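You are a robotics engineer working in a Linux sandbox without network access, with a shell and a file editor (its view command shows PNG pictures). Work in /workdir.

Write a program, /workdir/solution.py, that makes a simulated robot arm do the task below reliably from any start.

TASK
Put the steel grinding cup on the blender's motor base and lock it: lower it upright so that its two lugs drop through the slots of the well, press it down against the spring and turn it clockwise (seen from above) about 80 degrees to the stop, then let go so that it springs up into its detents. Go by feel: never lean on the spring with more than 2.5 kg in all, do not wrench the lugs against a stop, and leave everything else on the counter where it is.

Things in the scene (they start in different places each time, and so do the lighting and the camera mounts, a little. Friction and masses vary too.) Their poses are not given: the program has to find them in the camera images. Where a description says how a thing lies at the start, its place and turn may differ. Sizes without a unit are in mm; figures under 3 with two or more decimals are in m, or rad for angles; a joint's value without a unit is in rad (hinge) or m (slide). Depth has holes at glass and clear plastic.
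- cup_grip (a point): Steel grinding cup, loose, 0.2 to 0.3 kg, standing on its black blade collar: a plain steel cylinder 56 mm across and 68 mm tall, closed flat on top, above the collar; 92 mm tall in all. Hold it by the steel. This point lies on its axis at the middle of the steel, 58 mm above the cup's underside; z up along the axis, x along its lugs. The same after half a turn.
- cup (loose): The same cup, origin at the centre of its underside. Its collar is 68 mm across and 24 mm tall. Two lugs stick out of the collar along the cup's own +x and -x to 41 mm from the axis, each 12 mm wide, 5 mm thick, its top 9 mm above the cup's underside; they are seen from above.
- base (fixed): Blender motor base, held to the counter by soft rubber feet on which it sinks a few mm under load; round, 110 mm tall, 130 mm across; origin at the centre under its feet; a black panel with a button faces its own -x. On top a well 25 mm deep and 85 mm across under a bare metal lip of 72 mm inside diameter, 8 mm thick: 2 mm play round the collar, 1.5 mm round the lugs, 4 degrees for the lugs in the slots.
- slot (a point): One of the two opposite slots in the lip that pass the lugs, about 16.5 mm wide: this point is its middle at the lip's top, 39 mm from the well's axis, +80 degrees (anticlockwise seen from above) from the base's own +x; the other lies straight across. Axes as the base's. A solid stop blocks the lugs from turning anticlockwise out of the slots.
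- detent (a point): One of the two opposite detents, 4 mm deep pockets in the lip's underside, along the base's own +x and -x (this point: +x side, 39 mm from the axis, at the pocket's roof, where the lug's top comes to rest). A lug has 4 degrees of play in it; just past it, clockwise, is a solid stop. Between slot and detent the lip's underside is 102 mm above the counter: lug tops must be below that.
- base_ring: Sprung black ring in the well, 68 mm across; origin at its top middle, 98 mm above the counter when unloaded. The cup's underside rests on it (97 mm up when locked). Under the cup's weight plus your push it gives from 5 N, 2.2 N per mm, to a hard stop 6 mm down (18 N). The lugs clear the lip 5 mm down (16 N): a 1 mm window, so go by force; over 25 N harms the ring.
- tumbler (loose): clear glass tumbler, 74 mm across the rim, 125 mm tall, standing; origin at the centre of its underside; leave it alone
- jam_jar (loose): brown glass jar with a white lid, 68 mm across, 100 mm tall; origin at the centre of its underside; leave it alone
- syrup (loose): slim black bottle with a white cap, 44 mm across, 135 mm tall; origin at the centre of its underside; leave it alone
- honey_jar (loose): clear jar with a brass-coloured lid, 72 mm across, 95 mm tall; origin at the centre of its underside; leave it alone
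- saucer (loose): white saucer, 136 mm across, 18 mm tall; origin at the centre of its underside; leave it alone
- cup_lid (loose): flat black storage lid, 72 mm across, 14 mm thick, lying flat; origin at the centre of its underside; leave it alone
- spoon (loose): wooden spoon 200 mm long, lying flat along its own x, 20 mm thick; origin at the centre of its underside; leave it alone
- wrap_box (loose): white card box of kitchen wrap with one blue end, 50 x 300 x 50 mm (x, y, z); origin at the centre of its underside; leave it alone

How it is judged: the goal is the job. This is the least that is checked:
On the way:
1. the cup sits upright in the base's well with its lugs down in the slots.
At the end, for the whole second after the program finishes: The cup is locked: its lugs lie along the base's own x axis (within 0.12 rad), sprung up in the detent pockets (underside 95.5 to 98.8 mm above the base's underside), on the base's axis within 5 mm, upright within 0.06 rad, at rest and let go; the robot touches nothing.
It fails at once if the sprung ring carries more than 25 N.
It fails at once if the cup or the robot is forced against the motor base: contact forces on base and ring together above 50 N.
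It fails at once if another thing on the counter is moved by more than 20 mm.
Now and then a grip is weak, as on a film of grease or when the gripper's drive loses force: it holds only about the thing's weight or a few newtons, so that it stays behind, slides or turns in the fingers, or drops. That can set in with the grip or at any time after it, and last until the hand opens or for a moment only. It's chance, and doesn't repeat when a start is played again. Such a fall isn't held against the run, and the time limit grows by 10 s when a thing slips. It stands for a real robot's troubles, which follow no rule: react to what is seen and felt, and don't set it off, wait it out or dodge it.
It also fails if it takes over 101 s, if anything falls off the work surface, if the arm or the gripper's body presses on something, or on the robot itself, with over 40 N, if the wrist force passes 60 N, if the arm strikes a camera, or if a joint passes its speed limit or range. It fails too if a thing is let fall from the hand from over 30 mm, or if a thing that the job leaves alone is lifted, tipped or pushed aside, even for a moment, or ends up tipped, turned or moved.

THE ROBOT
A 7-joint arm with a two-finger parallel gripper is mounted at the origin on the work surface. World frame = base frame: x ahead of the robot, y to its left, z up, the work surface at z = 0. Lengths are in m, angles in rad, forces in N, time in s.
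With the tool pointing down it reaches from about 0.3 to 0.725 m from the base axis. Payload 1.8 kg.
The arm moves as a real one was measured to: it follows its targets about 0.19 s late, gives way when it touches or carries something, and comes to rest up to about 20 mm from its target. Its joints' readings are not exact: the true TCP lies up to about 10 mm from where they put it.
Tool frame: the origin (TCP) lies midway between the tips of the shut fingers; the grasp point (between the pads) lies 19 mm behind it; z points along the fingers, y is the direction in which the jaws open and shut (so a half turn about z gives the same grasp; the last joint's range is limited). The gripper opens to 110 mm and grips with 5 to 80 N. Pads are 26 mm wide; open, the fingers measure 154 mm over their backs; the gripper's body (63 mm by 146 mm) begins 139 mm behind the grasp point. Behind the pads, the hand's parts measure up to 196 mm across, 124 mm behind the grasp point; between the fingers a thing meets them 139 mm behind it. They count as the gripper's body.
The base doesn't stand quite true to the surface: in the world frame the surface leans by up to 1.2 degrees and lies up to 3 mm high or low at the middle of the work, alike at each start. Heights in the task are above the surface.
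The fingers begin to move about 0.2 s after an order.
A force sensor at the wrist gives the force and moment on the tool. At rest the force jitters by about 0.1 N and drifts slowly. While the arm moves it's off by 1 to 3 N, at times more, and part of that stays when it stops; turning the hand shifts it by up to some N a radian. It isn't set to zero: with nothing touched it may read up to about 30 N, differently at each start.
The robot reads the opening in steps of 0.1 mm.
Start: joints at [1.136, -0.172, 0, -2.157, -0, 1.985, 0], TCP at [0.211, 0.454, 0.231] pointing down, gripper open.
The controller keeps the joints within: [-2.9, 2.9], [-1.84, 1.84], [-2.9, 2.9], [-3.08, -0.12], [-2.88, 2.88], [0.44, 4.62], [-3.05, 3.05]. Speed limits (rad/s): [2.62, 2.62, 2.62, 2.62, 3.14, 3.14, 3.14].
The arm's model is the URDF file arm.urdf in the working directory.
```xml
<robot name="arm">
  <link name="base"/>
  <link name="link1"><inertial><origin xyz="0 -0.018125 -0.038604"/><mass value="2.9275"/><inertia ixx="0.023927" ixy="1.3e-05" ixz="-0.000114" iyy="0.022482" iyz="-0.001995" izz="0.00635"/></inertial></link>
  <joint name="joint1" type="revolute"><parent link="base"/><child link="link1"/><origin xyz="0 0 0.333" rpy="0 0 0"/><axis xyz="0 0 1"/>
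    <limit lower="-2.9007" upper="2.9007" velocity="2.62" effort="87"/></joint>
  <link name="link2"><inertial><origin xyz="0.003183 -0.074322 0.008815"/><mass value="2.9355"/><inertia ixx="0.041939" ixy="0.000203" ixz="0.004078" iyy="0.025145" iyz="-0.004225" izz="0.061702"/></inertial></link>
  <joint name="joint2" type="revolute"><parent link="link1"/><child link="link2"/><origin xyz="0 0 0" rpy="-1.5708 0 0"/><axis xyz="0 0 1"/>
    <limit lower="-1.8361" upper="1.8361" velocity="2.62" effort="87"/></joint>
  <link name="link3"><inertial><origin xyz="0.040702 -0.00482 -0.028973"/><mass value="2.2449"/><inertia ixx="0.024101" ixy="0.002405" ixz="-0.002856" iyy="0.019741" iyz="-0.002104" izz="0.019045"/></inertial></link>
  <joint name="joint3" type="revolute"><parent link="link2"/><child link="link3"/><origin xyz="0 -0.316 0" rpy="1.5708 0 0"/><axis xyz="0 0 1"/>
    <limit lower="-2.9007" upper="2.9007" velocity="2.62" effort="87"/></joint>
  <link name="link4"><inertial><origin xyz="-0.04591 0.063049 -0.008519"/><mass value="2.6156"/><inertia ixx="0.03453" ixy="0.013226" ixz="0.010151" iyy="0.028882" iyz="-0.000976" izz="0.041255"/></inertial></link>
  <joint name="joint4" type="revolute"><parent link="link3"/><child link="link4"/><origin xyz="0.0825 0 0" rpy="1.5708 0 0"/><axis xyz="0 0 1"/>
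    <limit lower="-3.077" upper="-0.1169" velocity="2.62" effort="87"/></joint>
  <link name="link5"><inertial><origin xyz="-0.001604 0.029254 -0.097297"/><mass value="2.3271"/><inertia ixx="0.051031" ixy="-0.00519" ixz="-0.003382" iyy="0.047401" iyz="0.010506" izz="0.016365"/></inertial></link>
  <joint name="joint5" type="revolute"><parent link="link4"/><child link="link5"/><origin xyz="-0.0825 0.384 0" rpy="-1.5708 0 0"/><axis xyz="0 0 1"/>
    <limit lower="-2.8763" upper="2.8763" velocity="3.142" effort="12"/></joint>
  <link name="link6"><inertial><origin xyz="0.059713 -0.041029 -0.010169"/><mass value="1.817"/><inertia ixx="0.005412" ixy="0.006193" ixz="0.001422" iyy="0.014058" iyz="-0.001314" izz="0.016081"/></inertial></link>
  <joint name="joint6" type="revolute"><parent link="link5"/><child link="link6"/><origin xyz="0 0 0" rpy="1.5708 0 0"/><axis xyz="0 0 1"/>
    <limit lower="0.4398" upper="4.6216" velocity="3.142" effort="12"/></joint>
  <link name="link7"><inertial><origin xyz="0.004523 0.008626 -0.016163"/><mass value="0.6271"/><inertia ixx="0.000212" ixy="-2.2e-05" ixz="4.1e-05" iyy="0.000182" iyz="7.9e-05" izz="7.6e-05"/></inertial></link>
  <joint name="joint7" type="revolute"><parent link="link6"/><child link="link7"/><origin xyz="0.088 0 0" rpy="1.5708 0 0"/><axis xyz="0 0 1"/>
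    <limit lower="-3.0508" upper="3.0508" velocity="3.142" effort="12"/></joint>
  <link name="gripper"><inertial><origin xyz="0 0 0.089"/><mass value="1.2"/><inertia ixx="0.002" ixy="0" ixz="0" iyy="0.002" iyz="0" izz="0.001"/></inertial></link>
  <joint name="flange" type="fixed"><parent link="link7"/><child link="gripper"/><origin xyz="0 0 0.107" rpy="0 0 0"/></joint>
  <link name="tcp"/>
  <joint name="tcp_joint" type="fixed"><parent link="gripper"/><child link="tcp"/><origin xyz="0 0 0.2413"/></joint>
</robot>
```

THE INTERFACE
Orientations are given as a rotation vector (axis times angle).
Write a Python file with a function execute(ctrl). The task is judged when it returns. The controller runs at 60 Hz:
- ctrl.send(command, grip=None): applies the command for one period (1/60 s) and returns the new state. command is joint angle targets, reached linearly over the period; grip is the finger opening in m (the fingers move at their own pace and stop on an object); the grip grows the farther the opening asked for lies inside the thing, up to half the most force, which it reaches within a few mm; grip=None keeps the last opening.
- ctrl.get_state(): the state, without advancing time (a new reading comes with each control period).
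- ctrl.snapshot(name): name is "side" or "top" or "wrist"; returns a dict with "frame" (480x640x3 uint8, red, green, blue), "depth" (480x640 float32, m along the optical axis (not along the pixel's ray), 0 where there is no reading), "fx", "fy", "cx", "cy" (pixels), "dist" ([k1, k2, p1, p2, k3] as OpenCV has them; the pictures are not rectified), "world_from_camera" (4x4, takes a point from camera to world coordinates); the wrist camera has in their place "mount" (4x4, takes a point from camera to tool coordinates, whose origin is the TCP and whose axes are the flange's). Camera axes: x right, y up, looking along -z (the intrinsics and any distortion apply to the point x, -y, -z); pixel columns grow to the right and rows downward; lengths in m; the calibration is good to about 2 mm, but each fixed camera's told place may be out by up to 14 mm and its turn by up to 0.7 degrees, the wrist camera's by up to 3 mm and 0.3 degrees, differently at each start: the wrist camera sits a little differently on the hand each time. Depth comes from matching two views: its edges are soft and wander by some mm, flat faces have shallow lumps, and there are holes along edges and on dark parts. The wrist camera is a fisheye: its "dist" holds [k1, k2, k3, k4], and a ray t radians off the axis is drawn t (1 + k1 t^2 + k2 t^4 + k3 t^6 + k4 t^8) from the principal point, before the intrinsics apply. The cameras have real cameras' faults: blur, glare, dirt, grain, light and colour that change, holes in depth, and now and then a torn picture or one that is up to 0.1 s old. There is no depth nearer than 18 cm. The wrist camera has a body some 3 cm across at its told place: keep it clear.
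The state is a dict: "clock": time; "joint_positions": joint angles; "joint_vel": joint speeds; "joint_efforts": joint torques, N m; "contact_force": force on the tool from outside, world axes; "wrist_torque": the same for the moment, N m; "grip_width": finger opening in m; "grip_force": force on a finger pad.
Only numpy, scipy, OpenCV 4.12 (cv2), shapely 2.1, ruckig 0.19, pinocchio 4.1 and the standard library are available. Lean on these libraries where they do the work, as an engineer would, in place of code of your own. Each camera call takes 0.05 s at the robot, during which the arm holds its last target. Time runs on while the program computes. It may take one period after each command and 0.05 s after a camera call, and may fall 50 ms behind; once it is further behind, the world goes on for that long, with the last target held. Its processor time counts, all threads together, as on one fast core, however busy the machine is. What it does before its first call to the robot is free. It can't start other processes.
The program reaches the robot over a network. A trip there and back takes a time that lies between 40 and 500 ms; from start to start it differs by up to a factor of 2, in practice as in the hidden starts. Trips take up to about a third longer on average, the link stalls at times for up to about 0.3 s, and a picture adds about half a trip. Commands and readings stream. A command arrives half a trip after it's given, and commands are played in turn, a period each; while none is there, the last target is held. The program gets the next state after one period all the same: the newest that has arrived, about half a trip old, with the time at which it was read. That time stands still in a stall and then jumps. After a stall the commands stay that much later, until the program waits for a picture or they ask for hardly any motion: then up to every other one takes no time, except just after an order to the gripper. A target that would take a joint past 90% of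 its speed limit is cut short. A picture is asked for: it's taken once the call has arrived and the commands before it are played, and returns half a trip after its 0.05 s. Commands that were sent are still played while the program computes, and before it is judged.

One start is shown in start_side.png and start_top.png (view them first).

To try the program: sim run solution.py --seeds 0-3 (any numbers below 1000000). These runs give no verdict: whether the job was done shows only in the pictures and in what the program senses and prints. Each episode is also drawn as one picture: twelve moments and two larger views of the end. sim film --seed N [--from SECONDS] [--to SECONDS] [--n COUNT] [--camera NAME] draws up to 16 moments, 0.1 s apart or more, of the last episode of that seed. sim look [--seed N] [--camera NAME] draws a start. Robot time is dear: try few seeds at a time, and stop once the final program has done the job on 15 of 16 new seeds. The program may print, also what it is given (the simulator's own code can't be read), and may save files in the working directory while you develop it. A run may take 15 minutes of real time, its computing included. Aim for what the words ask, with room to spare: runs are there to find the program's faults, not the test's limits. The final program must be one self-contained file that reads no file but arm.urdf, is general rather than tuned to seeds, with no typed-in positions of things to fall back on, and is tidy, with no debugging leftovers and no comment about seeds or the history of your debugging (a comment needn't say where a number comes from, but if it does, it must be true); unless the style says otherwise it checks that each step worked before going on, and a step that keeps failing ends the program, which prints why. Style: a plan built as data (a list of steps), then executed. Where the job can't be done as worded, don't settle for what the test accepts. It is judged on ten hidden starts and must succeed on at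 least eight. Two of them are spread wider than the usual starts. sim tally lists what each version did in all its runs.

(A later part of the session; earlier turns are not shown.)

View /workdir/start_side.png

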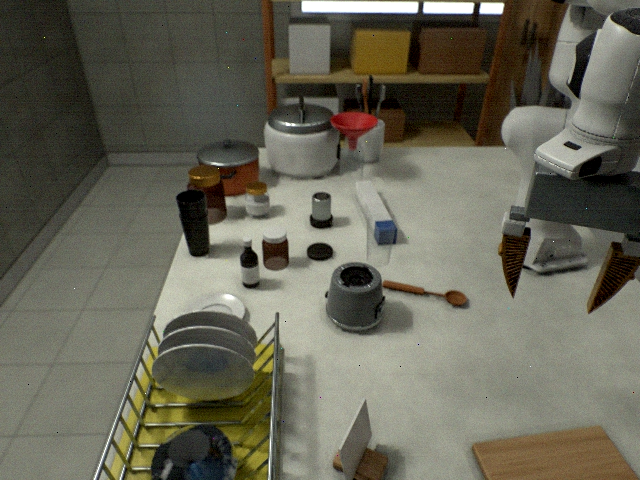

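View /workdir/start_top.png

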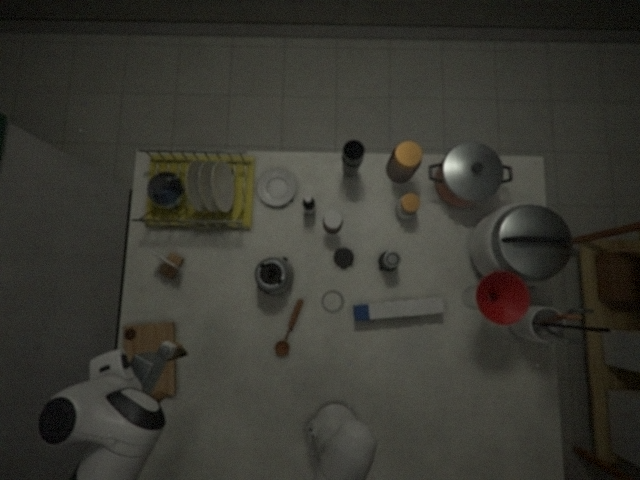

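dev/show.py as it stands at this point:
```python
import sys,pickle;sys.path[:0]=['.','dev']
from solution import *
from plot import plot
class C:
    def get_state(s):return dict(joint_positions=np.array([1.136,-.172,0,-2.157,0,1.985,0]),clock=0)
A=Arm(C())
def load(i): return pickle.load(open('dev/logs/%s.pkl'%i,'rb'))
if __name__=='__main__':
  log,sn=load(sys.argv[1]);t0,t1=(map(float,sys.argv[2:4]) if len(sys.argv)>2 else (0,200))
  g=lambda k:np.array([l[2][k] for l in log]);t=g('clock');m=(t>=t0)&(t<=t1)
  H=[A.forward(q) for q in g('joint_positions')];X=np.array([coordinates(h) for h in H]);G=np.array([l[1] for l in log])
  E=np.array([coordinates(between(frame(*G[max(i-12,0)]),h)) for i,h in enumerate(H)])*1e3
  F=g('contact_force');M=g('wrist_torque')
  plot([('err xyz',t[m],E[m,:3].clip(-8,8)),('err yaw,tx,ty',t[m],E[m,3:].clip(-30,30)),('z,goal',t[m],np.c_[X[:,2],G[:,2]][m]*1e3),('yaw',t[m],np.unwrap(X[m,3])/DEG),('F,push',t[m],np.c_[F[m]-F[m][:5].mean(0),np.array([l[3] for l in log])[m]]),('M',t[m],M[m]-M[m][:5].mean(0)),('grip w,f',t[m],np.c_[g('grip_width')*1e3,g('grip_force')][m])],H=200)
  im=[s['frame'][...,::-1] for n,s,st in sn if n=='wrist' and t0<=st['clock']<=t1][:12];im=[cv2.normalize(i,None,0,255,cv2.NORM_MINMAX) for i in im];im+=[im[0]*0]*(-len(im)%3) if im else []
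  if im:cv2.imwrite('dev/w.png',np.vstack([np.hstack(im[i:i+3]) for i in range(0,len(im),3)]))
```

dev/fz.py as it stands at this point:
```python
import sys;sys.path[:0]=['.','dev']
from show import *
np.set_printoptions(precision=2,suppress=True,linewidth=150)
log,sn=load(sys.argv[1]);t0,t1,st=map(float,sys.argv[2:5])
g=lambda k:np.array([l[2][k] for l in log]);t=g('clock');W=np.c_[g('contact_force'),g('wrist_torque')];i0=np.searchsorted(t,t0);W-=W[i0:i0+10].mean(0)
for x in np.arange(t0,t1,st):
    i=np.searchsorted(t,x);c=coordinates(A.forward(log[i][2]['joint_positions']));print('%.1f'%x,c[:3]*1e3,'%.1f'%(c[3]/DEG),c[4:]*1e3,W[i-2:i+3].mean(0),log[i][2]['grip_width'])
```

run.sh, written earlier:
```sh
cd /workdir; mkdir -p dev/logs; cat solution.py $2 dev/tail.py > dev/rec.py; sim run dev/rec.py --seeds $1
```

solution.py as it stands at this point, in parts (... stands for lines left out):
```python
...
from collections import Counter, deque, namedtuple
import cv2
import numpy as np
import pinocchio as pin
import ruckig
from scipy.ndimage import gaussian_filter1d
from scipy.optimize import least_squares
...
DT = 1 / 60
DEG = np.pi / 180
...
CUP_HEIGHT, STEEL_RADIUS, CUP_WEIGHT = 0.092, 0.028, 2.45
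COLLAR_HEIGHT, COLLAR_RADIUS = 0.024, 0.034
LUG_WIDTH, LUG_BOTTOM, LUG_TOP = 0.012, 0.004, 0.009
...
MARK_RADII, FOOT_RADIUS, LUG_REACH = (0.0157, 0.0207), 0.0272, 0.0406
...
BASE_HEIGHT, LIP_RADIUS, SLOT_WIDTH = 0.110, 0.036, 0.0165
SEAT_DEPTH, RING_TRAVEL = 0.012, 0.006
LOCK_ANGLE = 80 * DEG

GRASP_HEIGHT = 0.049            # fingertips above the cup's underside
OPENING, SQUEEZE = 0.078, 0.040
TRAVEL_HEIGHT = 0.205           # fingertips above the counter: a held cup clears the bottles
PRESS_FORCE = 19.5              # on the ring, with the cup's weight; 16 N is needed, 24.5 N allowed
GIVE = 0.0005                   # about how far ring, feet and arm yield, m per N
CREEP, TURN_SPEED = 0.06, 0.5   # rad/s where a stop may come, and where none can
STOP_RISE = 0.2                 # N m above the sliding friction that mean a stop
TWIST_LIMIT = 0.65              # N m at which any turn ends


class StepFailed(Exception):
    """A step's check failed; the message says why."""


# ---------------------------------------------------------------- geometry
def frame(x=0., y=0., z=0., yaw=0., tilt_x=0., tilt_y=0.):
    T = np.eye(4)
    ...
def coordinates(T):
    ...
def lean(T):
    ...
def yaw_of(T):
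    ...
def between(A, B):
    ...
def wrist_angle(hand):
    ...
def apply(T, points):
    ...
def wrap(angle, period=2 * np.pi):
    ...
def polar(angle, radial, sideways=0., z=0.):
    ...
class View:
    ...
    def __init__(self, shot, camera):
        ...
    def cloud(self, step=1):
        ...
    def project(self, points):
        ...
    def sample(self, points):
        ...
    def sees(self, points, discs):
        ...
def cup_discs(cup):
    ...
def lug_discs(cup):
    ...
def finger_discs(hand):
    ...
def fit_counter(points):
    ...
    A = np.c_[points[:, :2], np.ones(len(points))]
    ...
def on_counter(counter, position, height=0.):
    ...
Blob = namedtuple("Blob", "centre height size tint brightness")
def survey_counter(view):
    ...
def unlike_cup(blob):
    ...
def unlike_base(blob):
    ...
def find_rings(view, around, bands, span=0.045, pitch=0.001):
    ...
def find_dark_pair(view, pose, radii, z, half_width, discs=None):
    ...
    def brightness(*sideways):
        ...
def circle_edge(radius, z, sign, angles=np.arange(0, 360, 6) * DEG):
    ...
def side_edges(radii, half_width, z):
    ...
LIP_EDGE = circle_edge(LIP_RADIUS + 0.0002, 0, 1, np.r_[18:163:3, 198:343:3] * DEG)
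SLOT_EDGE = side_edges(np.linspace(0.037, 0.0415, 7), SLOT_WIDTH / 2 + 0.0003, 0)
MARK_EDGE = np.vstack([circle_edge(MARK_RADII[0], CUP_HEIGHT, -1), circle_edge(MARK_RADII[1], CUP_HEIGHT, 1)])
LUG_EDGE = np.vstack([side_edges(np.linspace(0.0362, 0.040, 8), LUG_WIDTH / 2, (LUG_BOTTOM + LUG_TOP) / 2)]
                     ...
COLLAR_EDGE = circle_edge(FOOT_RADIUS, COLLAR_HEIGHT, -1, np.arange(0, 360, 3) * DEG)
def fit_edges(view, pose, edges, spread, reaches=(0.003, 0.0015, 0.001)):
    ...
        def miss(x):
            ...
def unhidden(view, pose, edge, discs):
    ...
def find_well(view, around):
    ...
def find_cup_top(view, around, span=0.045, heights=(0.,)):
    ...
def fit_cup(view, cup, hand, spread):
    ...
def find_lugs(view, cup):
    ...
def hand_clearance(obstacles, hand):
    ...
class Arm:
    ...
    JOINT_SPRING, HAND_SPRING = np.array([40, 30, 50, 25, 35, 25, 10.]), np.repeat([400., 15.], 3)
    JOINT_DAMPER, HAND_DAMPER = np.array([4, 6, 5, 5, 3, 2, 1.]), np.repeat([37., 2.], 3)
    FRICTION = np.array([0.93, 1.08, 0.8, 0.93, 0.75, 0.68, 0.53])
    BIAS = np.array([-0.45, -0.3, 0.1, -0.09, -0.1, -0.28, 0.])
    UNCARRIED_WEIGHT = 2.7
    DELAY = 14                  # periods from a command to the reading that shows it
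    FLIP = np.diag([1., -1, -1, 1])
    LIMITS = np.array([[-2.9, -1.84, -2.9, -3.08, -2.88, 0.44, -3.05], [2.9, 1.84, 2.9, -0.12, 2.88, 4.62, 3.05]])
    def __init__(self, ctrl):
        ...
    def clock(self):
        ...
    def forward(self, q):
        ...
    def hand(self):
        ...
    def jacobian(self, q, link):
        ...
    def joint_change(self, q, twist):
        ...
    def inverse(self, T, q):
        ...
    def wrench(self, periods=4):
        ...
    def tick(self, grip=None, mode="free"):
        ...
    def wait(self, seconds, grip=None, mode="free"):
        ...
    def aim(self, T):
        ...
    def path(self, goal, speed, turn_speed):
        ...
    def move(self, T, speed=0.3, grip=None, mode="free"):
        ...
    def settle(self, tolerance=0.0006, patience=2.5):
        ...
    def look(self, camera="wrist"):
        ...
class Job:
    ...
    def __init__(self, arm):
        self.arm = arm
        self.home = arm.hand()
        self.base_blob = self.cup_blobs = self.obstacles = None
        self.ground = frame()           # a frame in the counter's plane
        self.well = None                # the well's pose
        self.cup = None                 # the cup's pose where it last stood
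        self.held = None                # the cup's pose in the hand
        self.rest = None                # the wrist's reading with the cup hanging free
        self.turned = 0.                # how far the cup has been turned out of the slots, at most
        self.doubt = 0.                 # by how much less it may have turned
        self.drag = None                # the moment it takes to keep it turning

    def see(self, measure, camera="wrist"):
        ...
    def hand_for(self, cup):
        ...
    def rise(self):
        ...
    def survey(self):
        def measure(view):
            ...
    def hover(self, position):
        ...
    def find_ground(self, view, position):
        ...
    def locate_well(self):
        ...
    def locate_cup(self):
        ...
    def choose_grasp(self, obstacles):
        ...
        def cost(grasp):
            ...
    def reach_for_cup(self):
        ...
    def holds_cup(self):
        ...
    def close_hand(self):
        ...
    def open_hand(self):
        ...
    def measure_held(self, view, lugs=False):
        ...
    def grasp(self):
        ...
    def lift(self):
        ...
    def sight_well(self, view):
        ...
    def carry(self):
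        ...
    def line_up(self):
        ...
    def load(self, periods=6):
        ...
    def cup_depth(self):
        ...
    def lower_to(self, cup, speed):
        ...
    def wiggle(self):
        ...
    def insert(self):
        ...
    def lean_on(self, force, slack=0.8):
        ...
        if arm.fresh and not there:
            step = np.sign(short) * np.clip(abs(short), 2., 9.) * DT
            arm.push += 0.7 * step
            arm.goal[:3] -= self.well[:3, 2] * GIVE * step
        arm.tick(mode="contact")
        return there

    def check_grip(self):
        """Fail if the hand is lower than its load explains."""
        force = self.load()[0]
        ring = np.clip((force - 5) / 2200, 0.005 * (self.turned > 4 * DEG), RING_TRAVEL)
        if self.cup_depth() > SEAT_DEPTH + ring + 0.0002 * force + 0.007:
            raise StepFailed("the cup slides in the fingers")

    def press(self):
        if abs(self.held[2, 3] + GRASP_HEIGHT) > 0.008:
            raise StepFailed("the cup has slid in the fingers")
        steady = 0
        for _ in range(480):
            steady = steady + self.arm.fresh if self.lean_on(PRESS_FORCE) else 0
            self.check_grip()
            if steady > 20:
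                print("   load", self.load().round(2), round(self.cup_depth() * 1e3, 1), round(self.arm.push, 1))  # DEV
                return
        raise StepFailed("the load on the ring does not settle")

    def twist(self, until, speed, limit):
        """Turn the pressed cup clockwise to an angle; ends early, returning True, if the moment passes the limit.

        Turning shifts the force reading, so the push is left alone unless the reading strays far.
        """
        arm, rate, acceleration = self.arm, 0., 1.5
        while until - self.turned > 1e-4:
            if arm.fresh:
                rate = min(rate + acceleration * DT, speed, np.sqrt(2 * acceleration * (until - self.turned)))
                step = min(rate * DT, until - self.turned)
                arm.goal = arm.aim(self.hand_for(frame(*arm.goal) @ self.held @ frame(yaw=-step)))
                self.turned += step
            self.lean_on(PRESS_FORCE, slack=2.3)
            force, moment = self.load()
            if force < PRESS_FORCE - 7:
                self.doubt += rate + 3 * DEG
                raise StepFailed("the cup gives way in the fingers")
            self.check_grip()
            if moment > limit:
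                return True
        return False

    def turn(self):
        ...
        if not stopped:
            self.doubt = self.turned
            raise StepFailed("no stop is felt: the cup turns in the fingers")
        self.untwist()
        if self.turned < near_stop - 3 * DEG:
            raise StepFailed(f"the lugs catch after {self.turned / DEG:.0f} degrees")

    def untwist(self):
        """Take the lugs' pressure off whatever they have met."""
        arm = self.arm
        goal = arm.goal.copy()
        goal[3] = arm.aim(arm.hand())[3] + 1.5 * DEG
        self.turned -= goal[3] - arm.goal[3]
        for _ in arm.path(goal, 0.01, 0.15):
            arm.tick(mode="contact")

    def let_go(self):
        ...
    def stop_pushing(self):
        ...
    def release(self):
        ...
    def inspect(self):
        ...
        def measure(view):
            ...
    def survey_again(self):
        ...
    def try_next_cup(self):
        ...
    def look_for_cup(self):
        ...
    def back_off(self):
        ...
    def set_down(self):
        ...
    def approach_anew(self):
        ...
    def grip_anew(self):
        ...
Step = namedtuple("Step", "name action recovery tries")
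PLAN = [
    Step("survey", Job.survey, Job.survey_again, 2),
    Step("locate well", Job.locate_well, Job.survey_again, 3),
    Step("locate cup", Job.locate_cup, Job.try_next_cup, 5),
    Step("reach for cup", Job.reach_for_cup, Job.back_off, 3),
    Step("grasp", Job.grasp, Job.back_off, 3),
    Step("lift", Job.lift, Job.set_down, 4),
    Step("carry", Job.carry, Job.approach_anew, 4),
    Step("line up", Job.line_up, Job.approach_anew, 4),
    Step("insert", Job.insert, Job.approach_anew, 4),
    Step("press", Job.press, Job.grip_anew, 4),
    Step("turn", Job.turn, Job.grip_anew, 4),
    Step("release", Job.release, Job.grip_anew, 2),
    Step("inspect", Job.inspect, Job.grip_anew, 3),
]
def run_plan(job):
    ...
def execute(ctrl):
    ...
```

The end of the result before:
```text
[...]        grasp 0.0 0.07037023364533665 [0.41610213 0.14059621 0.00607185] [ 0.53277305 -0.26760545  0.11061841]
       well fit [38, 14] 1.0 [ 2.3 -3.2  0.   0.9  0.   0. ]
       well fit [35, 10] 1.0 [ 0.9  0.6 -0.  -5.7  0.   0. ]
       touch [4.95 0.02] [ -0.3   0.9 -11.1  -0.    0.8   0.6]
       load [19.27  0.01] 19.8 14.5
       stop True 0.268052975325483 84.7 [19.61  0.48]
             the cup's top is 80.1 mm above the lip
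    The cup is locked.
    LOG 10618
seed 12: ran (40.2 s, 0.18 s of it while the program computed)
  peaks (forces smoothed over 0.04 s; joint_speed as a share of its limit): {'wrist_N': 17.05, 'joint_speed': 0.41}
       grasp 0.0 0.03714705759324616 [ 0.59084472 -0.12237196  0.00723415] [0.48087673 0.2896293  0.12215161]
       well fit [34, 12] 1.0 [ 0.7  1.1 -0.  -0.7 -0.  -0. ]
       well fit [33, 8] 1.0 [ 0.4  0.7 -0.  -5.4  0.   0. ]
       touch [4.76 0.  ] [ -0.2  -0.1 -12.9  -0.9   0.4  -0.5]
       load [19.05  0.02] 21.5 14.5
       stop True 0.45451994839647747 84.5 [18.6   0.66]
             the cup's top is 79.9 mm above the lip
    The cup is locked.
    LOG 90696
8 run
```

```bash
cd /workdir && cat > dev/turn.py <<'E'
import sys;sys.path[:0]=['.','dev']
from show import *
P=[]
for i in sys.argv[1:]:
  log,sn=load(i);g=lambda k:np.array([l[2][k] for l in log]);t=g('clock');push=np.array([l[3] for l in log]);k=np.argmax(push>0)-170;t=t-t[k];m=t>0
  F=g('contact_force');M=g('wrist_torque');F=F-F[k:k+15].mean(0);M=M-M[k:k+15].mean(0);z=np.array([A.forward(q)[2,3] for q in g('joint_positions')]);z=(z[k]-z)*1e3
  P+=[(i+' F,push,depth',t[m],np.c_[F,push,(z-5).clip(-5,40)][m]),('Mz',t[m],M[m,2])]
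plot(P,H=150)
E
python3 dev/turn.py 72659 67058 90696 98992 52848
```

View /workdir/dev/v.png

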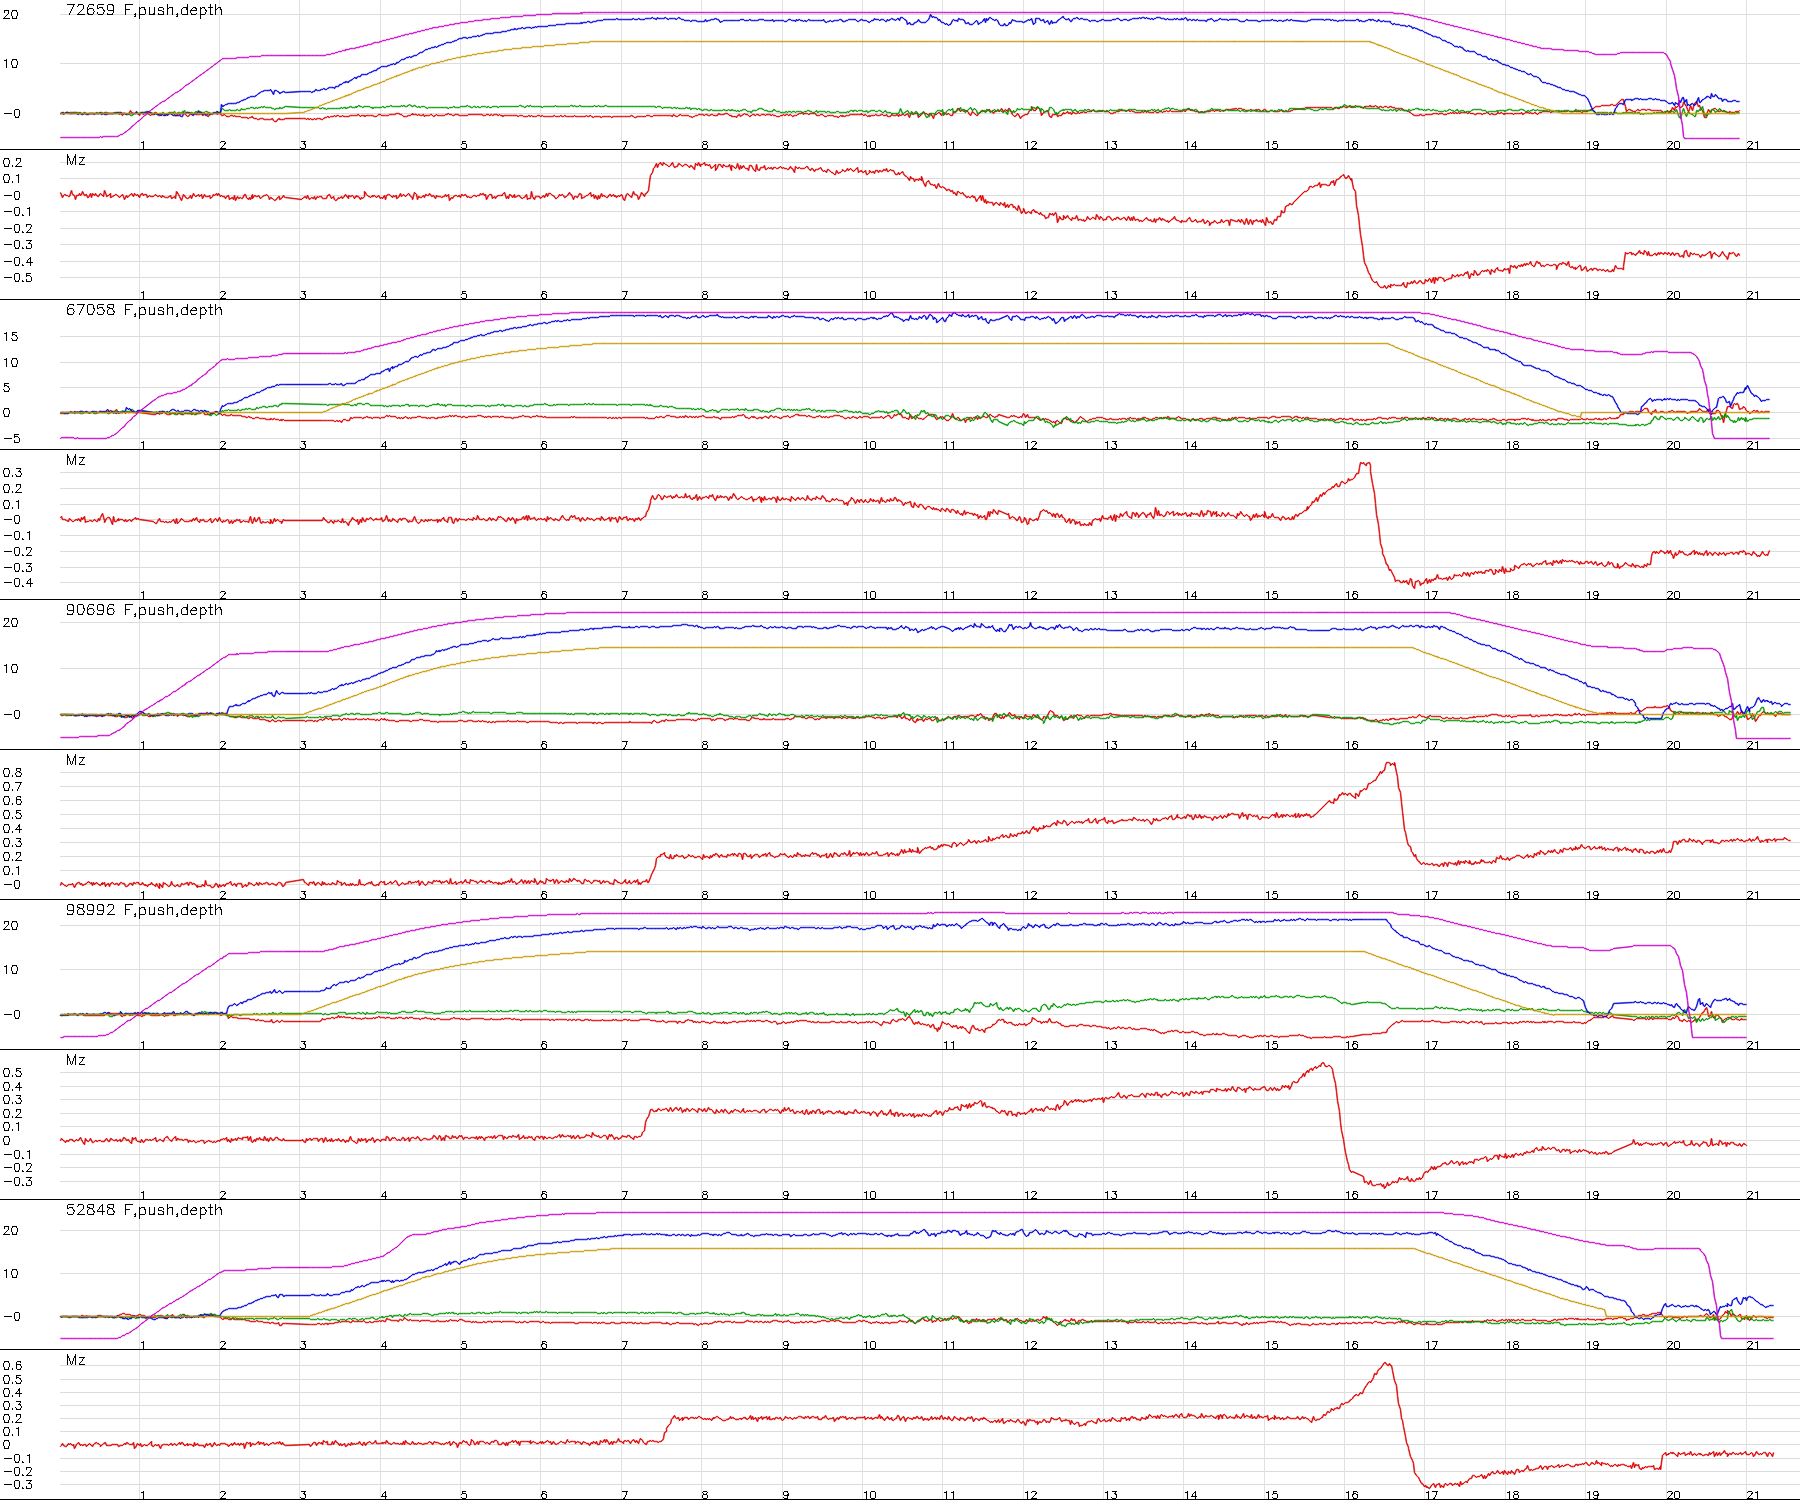

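```bash
cd /workdir && python3 - <<'E'
s=open('solution.py').read()
def rep(a,b):
    global s
    assert a in s,a
    s=s.replace(a,b)
rep('''STOP_RISE = 0.2                 # N m above the sliding friction that mean a stop
TWIST_LIMIT = 0.65              # N m at which any turn ends
''','''STOP_RISE = 0.2                 # N m: a rise in moment that means a stop
DRAG = 0.3                      # N m: allowance for the friction of turning
''')
rep("        self.drag = None                # the moment it takes to keep it turning\n","")
a=s.index("    def twist(");b=s.index("    def untwist")
s=s[:a]+'''    def twist(self, until, speed, rise, history):
        """Turn the pressed cup clockwise to an angle; ends early, returning True, if the moment rises.

        Turning shifts the wrist's readings. So the moment is compared with what `history`, a list of
        (angle, moment), holds for 5 degrees earlier, and the push is left alone unless it strays far.
        """
        arm, rate, acceleration = self.arm, 0., 1.5
        while until - self.turned > 1e-4:
            if arm.fresh:
                rate = min(rate + acceleration * DT, speed, np.sqrt(2 * acceleration * (until - self.turned)))
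                step = min(rate * DT, until - self.turned)
                arm.goal = arm.aim(self.hand_for(frame(*arm.goal) @ self.held @ frame(yaw=-step)))
                self.turned += step
            self.lean_on(PRESS_FORCE, slack=2.)
            force, moment = self.load()
            if force < PRESS_FORCE - 7 or self.slides():
                self.doubt += rate + 3 * DEG
                raise StepFailed("the cup gives way in the fingers")
            if moment > np.interp(self.turned - 5 * DEG, *zip(*history)) + rise:
                return True
            if self.turned > history[0][0] + 2.5 * DEG:
                history.append((self.turned, moment))
        return False

    def turn(self):
        """Creep out of the slots, turn briskly, and creep up to the stop."""
        start, near_stop = self.turned, LOCK_ANGLE - 5 * DEG
        history = [(start, self.load(15)[1] + DRAG)]
        legs = [(start + 10 * DEG, CREEP, STOP_RISE), (near_stop, TURN_SPEED, 2 * STOP_RISE),
                (min(LOCK_ANGLE + 15 * DEG + self.doubt, start + 95 * DEG), CREEP, STOP_RISE)]
        stopped = any(self.twist(*leg, history) for leg in legs)
        print("   stop", stopped, round(self.turned / DEG, 1), self.load().round(2))  # DEV
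        if not stopped:
            self.doubt = self.turned
            raise StepFailed("no stop is felt: the cup turns in the fingers")
        self.untwist()
        if self.turned < near_stop:
            raise StepFailed(f"the lugs catch after {self.turned / DEG:.0f} degrees")

'''+s[b:]
rep('''    def check_grip(self):
        """Fail if the hand is lower than its load explains."""''','''    def slides(self):
        """Whether the hand is lower than its load explains."""''')
rep('''        if self.cup_depth() > SEAT_DEPTH + ring + 0.0002 * force + 0.007:
            raise StepFailed("the cup slides in the fingers")
''','''        return self.cup_depth() > SEAT_DEPTH + ring + 0.00015 * force + 0.008
''')
rep('''            self.check_grip()
''','''            if self.slides():
                raise StepFailed("the cup slides in the fingers")
''')
open('solution.py','w').write(s)
E
cat > dev/inject.py <<'E'

# ---- fault injection (development only): weak grip of opening W from T seconds into STEP until the hand opens or for DUR
import os as _os
_F={'t':None,'done':False,'last':None}
def _wrap(st):
    def act(job):
        if st.name==_STEP and _F['t'] is None:
            _F['t']=job.arm.clock+_T
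            if _BIAS: job.well=job.well@frame(*_BIAS);job.arm.move(job.hand_for(job.well@frame(z=.005)),speed=.02);job.arm.settle()
        st.action(job)
    return st._replace(action=act)
PLAN[:]=[_wrap(x) for x in PLAN]
_tick=Arm.tick
def _t(s,grip=None,mode='free'):
    if grip is not None:_F['last']=grip
    if _W and _F['t'] is not None and s.clock>_F['t'] and not _F['done']:
        if (_F['last']>.07 and _STEP!='grasp') or (grip==OPENING and s.clock>_F['t']+1) or s.clock>_F['t']+_DUR:_F['done']=True;grip=_F['last']
        else:grip=max(_W,_F['last'])
    _tick(s,grip,mode)
Arm.tick=_t
E
cat > dev/inj.sh <<'E'
cd /workdir; (echo "_STEP,_T,_W,_DUR,_BIAS=$2"; cat dev/inject.py) > dev/inj_cur.py; bash dev/run.sh $1 dev/inj_cur.py | grep -vE "cup fit|well fit|printed"
E
bash dev/inj.sh 20 "'turn',4.0,.0555,99,None"; bash dev/inj.sh 21 "'carry',0.8,.058,99,None"; bash dev/inj.sh 22 "'grasp',0,.0558,99,None"
```

```text
seed 20: ran (56.65 s, 0.17 s of it while the program computed)
  peaks (forces smoothed over 0.04 s; joint_speed as a share of its limit): {'wrist_N': 17.42, 'joint_speed': 0.42}
      0.0 s  survey
      0.2 s  locate well
      2.9 s  locate cup
       grasp 0.0 0.032360305922234864 [ 0.48180006 -0.33592768  0.00324066] [0.50677626 0.16967177 0.12006607]
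      5.7 s  reach for cup
     10.1 s  grasp
     11.4 s  lift
     13.8 s  carry
     16.9 s  line up
     19.6 s  insert
       touch [4.89 0.  ] [ -0.5   0.3 -13.4  -0.5   1.    0.1]
     22.6 s  press
       load [19.25  0.02] 21.9 14.4
     26.6 s  turn
     31.1 s  turn failed: the cup gives way in the fingers
     35.6 s  press
       load [19.12  0.03] 21.8 15.0
     39.6 s  turn
       stop True 95.0 [18.89  0.48]
     50.0 s  release
     54.8 s  inspect
             the cup's top is 79.7 mm above the lip
    The cup is locked.
    LOG 31577
seed 20 drawn, picture: /workdir/pics/film_19_20.png
1 run
seed 21: stopped at 55.31 s: the program stopped with an error, or used up its computing time (55.31 s, 0.4 s of it while the program computed)
  peaks (forces smoothed over 0.04 s; joint_speed as a share of its limit): {'wrist_N': 4.34, 'joint_speed': 0.43}
    Traceback (most recent call last):
      File "/workdir/dev/rec.py", line 1025, in execute
        print('LOG',r.id);_pk.dump((r.log,r.snaps),open('dev/logs/%d.pkl'%r.id,'wb'))
                          ~~~~~~~~^^^^^^^^^^^^^^^^^^^^^^^^^^^^^^^^^^^^^^^^^^^^^^^^^^^
    OSError: [Errno 27] File too large
      0.0 s  survey
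      0.2 s  locate well
      3.7 s  locate cup
       grasp 0.0 0.0733499574276101 [0.60558626 0.14332601 0.00971757] [ 0.6033183  -0.25283066  0.11412142]
      6.2 s  reach for cup
     10.2 s  grasp
     11.4 s  lift
     13.8 s  carry
       retake: the cup's top is not seen there
       retake: the cup's top is not seen there
     17.0 s  carry failed: the cup's top is not seen there
       retake: the cup's top is not seen there
       retake: the cup's top is not seen there
     26.4 s  locate cup
       retake: the cup's top is not seen there
       retake: the cup's top is not seen there
     29.5 s  locate cup failed: the cup's top is not seen there
     32.1 s  survey
     32.3 s  locate well
     32.3 s  locate cup
       retake: the cup's top is not seen there
       retake: the cup's top is not seen there
     35.7 s  locate cup failed: the cup's top is not seen there
     38.6 s  survey
     38.8 s  locate well
     38.8 s  locate cup
       retake: the cup's top is not seen there
       retake: the cup's top is not seen there
     42.2 s  locate cup failed: the cup's top is not seen there
     45.0 s  survey
     45.2 s  locate well
     45.2 s  locate cup
       retake: the cup's top is not seen there
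       retake: the cup's top is not seen there
     48.6 s  locate cup failed: the cup's top is not seen there
     51.5 s  survey
     51.7 s  locate well
     51.7 s  locate cup
       retake: the cup's top is not seen there
       retake: the cup's top is not seen there
     55.1 s  locate cup failed: the cup's top is not seen there
    Giving up: 'locate cup' failed 5 times, last because the cup's top is not seen there.
    LOG 53407
seed 21 drawn, picture: /workdir/pics/film_20_21.png
1 run
seed 22: ran (55.35 s, 0.17 s of it while the program computed)
  peaks (forces smoothed over 0.04 s; joint_speed as a share of its limit): {'wrist_N': 17.13, 'joint_speed': 0.41}
      0.0 s  survey
      0.2 s  locate well
      2.5 s  locate cup
       grasp -20.0 0.03786034327410926 [ 0.53587383 -0.32401826  0.00191436] [0.55274943 0.34761471 0.1221331 ]
      7.1 s  reach for cup
     10.7 s  grasp
     13.0 s  lift
     14.2 s  lift failed: the cup slips in the fingers
     16.9 s  locate cup
       grasp -20.0 0.04184232232828532 [ 0.53749374 -0.3257604   0.00234971] [0.55274943 0.34761471 0.1221331 ]
     19.0 s  reach for cup
     22.9 s  grasp
     24.1 s  lift
     26.5 s  carry
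     30.0 s  line up
     32.8 s  insert
       touch [3.79 0.01] [ -0.2   0.8 -13.6   0.1   1.6   0.5]
     35.8 s  press
       load [19.06 -0.01] 22.5 14.9
     40.0 s  turn
       stop True 85.4 [19.12  0.32]
     49.2 s  release
     53.6 s  inspect
             the cup's top is 79.7 mm above the lip
    The cup is locked.
    LOG 60442
seed 22 drawn, picture: /workdir/pics/film_21_22.png
1 run
```

```bash
cd /workdir && sim film --seed 21 --from 14.4 --to 17 --n 12; python3 dev/turn.py 31577
```

View /workdir/pics/film_20_21.png

View /workdir/dev/v.png

```text
picture: /workdir/pics/part_0_21.png
```

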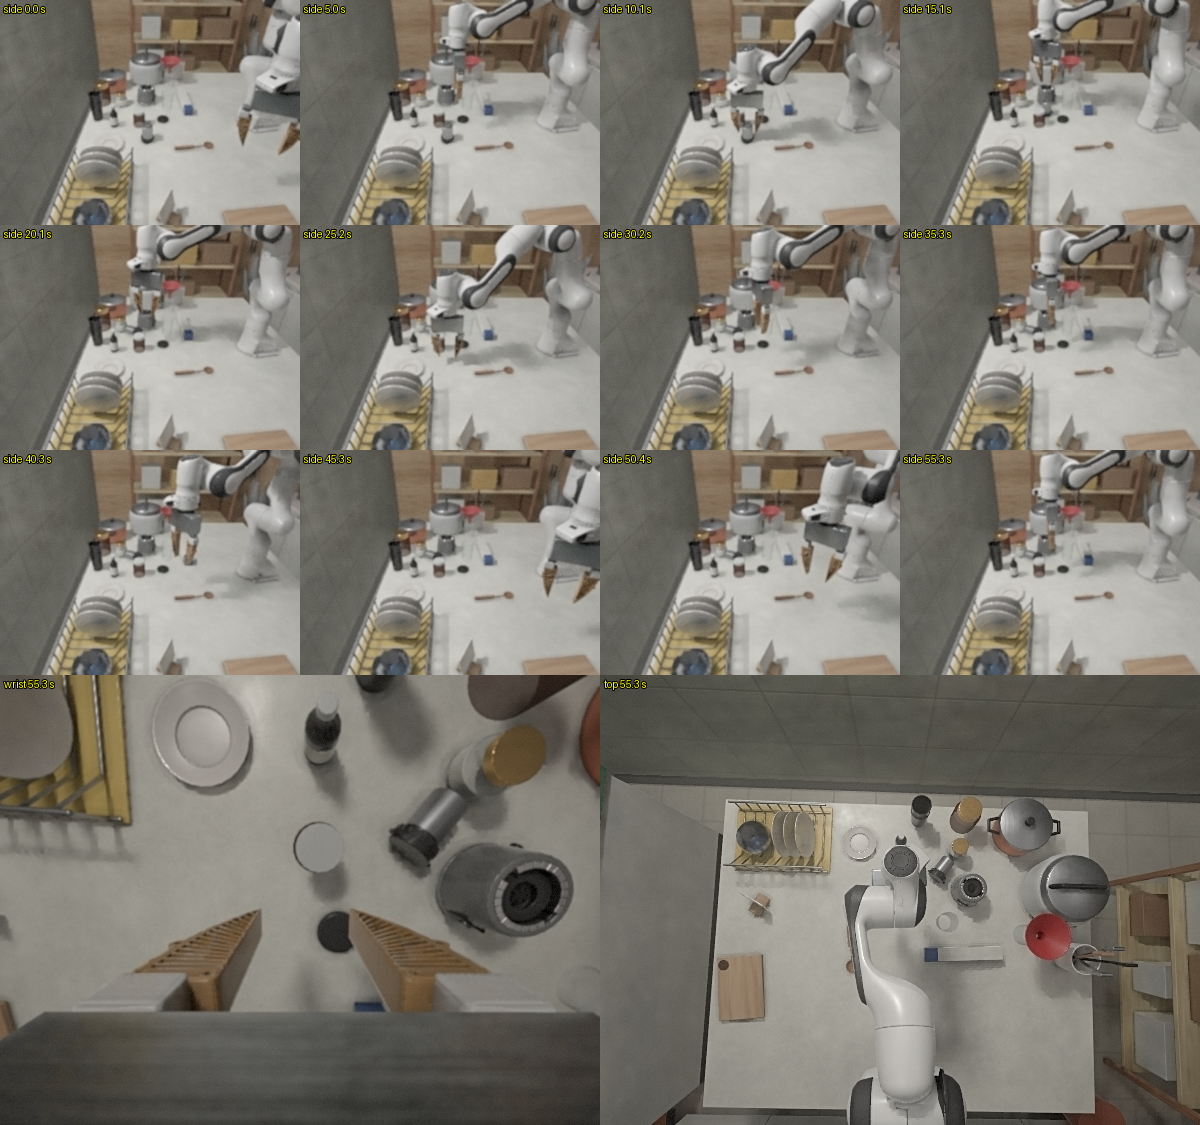

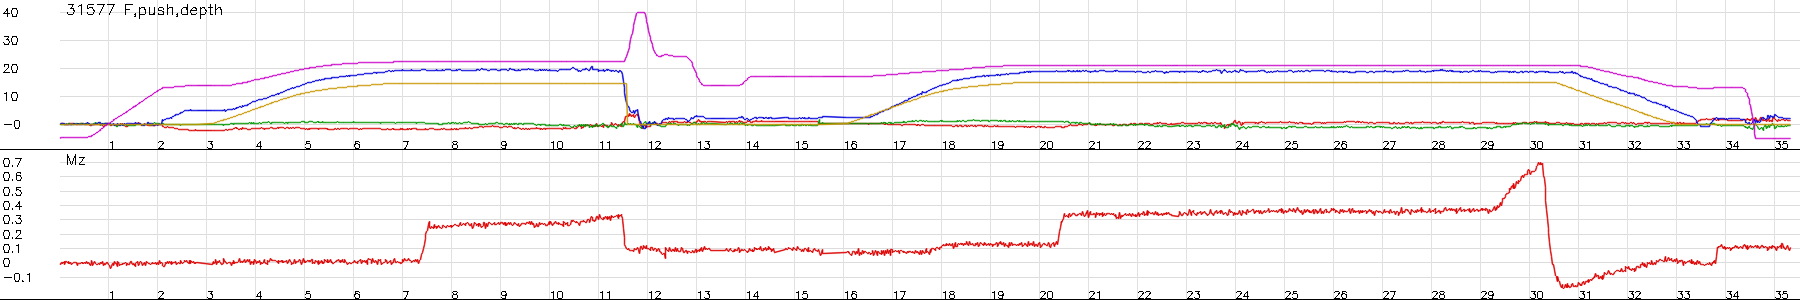

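```bash
cd /workdir && sed -i 's/(r.log,r.snaps)/(r.log,r.snaps[:16])/' dev/tail.py && python3 dev/fz.py 31577 30.6 32.2 .08; bash dev/inj.sh 23 "'insert',0,0,99,(.003,.002,0,.0)"; bash dev/inj.sh 24 "'insert',0,0,99,(0,0,0,.12)"; bash dev/inj.sh 25 "'line up',0.,.058,.7,None"; bash dev/inj.sh 26 "'turn',1.5,.0555,.15,None"
```

```text
30.6 [503.35 170.1  146.57] 51.6 [ 13.47 -16.97] [-0.1   0.49 -0.06 -0.    0.   -0.  ] 0.05346
30.7 [503.32 170.19 146.57] 49.2 [ 13.57 -17.22] [ 0.24 -0.3   0.02 -0.    0.    0.  ] 0.05346
30.8 [503.3  170.29 146.56] 46.8 [ 13.62 -17.52] [ 0.37 -0.19 -0.12  0.03  0.    0.  ] 0.05346
30.8 [503.28 170.37 146.57] 44.4 [ 13.34 -17.91] [ 0.47 -0.54 -0.21  0.07  0.02  0.01] 0.05346
30.9 [503.26 170.47 146.57] 42.1 [ 12.8  -18.39] [ 0.18 -0.37 -0.46  0.09  0.03  0.01] 0.05346
31.0 [503.23 170.57 146.58] 40.2 [ 12.51 -18.71] [ 0.54  0.02 -1.33  0.06 -0.13 -0.01] 0.05346
31.1 [503.1  170.49 145.47] 37.6 [ 12.26 -19.85] [ 2.71  0.57 -9.75  0.24 -0.83 -0.19] 0.055330000000000004
31.2 [500.65 169.13 138.52] 34.6 [  9.41 -17.28] [  3.91   0.44 -14.52  -0.02  -1.1   -0.23] 0.05555
31.2 [498.79 168.15 133.5 ] 32.9 [  6.66 -13.25] [  3.64   0.51 -14.84  -0.04  -1.02  -0.22] 0.05555
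31.3 [496.7  167.27 127.52] 30.4 [ 3.96 -6.81] [  3.42  -0.2  -15.43   0.04  -0.78  -0.22] 0.05555
31.4 [496.89 167.36 125.96] 29.4 [ 3.37 -5.02] [  0.11  -0.52 -19.22  -0.03   0.01  -0.22] 0.05555
31.5 [498.64 168.2  131.4 ] 29.5 [ 4.05 -6.95] [ -0.15   0.82 -19.92   0.21   0.    -0.21] 0.05555
31.6 [500.08 169.06 136.67] 29.5 [ 4.93 -9.55] [  0.06   0.53 -19.02   0.05  -0.17  -0.22] 0.05555
31.6 [501.45 169.72 142.1 ] 29.5 [  5.97 -12.59] [  0.78   0.86 -18.91   0.08  -0.21  -0.21] 0.05555
31.7 [501.98 170.04 144.41] 29.5 [  6.52 -14.11] [  0.78   0.24 -19.41  -0.01  -0.16  -0.22] 0.05555
31.8 [502.03 170.11 144.46] 29.6 [  6.71 -14.1 ] [  0.85  -0.31 -18.84  -0.11  -0.2   -0.24] 0.05555
31.9 [501.89 170.08 144.04] 29.7 [  6.54 -13.36] [  1.31  -0.28 -17.48  -0.02  -0.4   -0.24] 0.05555
32.0 [502.22 170.55 144.17] 29.8 [  8.06 -14.13] [  1.36   0.51 -17.27   0.14  -0.41  -0.22] 0.07139000000000001
32.0 [502.67 170.93 144.48] 29.8 [  9.28 -15.13] [  1.48   0.66 -17.4    0.14  -0.41  -0.23] 0.07689
32.1 [502.93 171.13 144.66] 29.8 [  9.83 -15.77] [  1.42   0.4  -17.2    0.14  -0.42  -0.22] 0.07777
32.2 [502.94 171.15 144.65] 29.8 [  9.92 -15.78] [  1.32   0.21 -17.25   0.14  -0.4   -0.22] 0.07799
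seed 23: ran (54.94 s, 0.22 s of it while the program computed)
  peaks (forces smoothed over 0.04 s; joint_speed as a share of its limit): {'wrist_N': 17.56, 'joint_speed': 0.34}
      0.0 s  survey
      0.1 s  locate well
      3.7 s  locate cup
       grasp 0.0 0.11077766226092257 [0.54558616 0.15119373 0.01000392] [ 0.5300648  -0.22830526  0.11383201]
      6.0 s  reach for cup
      9.7 s  grasp
     10.9 s  lift
     13.2 s  carry
     15.7 s  line up
     18.4 s  insert
       touch [4.84 0.04] [-0.1  0.4  1.  -0.1 -1.4 -0.7]
     27.0 s  insert failed: the cup stands on the lip
     28.8 s  carry
     29.9 s  line up
     31.9 s  insert
       touch [4.68 0.01] [ -0.1   0.  -10.8   0.1  -0.6  -0.3]
     34.6 s  press
       load [19.15  0.01] 19.5 14.7
     38.6 s  turn
       stop True 85.6 [19.46  0.75]
     48.1 s  release
     53.1 s  inspect
             the cup's top is 80.2 mm above the lip
    The cup is locked.
    LOG 56553
seed 23 drawn, picture: /workdir/pics/film_22_23.png
1 run
seed 24: ran (71.26 s, 0.17 s of it while the program computed)
  peaks (forces smoothed over 0.04 s; joint_speed as a share of its limit): {'wrist_N': 4.24, 'joint_speed': 0.43}
      0.0 s  survey
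      0.2 s  locate well
      2.2 s  locate cup
       grasp 0.0 0.04482721906537941 [ 0.49822544 -0.32749026  0.00155434] [0.50617711 0.30103541 0.11887946]
      5.3 s  reach for cup
     10.1 s  grasp
     11.3 s  lift
     13.6 s  carry
     16.9 s  line up
     19.0 s  insert
       touch [ 5.89 -0.03] [-0.  -0.6 -4.3 -0.5 -1.3 -1. ]
     28.8 s  insert failed: the cup stands on the lip
     30.5 s  carry
     31.6 s  line up
     34.4 s  insert
       touch [ 4.66 -0.01] [-0.1 -0.5 -4.  -0.  -1.5 -1.1]
     42.3 s  insert failed: the cup stands on the lip
     44.1 s  carry
     45.3 s  line up
     47.8 s  insert
       touch [ 5.02 -0.02] [-0.1 -0.4 -4.1 -0.3 -1.4 -1. ]
     56.0 s  insert failed: the cup stands on the lip
     57.8 s  carry
     58.9 s  line up
     61.5 s  insert
       touch [ 4.52 -0.01] [-0.2 -0.4 -4.  -0.1 -1.3 -0.8]
     69.4 s  insert failed: the cup stands on the lip
    Giving up: 'insert' failed 4 times, last because the cup stands on the lip.
    LOG 19071
seed 24 drawn, picture: /workdir/pics/film_23_24.png
1 run
seed 25: ran (50.33 s, 0.22 s of it while the program computed)
  peaks (forces smoothed over 0.04 s; joint_speed as a share of its limit): {'wrist_N': 16.48, 'joint_speed': 0.33}
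      0.0 s  survey
      0.1 s  locate well
      3.5 s  locate cup
       grasp 0.0 0.06547805196004412 [0.62929083 0.17553093 0.00988373] [ 0.54727221 -0.13364186  0.11165148]
      5.7 s  reach for cup
      8.9 s  grasp
     10.1 s  lift
     12.5 s  carry
     14.8 s  line up
       retake: the lip is not seen past the cup
       retake: the lip is not seen past the cup
     17.7 s  line up failed: the lip is not seen past the cup
     19.9 s  carry
     21.1 s  line up
     23.2 s  insert
       touch [4.91 0.01] [-0.4 -0.2 -9.6  0.3 -0.9  0.2]
     25.9 s  press
     25.9 s  press failed: the cup has slid in the fingers
     30.5 s  press
       load [19.17  0.01] 18.1 17.6
     35.1 s  turn
       stop True 83.6 [18.19  0.46]
     44.0 s  release
     48.5 s  inspect
             the cup's top is 80.4 mm above the lip
    The cup is locked.
    LOG 81497
seed 25 drawn, picture: /workdir/pics/film_24_25.png
1 run
seed 26: ran (81.58 s, 0.23 s of it while the program computed)
  peaks (forces smoothed over 0.04 s; joint_speed as a share of its limit): {'wrist_N': 20.49, 'joint_speed': 0.43}
      0.0 s  survey
      0.1 s  locate well
      3.6 s  locate cup
       grasp 0.0 0.08524162829548615 [0.52537544 0.26833565 0.0107994 ] [ 0.54552822 -0.23684907  0.11445824]
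      6.3 s  reach for cup
     11.7 s  grasp
     12.9 s  lift
     15.2 s  carry
     18.2 s  line up
     21.6 s  insert
       touch [ 4.62 -0.01] [ -0.1   1.1 -12.9   0.1   2.   -0.4]
     24.4 s  press
       load [19.28 -0.01] 21.6 14.7
     28.6 s  turn
     30.7 s  turn failed: the cup gives way in the fingers
     36.0 s  press
       load [19.08 -0.04] 23.2 16.4
     40.3 s  turn
       stop True 10.2 [19.69  0.47]
     42.0 s  turn failed: the lugs catch after 7 degrees
     49.0 s  press
       load [18.89 -0.05] 22.8 15.8
     53.2 s  turn
       stop True 10.6 [18.99  0.46]
     54.8 s  turn failed: the lugs catch after 8 degrees
     61.3 s  press
       load [19.03 -0.05] 22.7 15.8
     65.8 s  turn
       stop True 86.0 [20.44  0.53]
     75.2 s  release
     79.8 s  inspect
             the cup's top is 79.8 mm above the lip
    The cup is locked.
    LOG 6636
seed 26 drawn, picture: /workdir/pics/film_25_26.png
1 run
```

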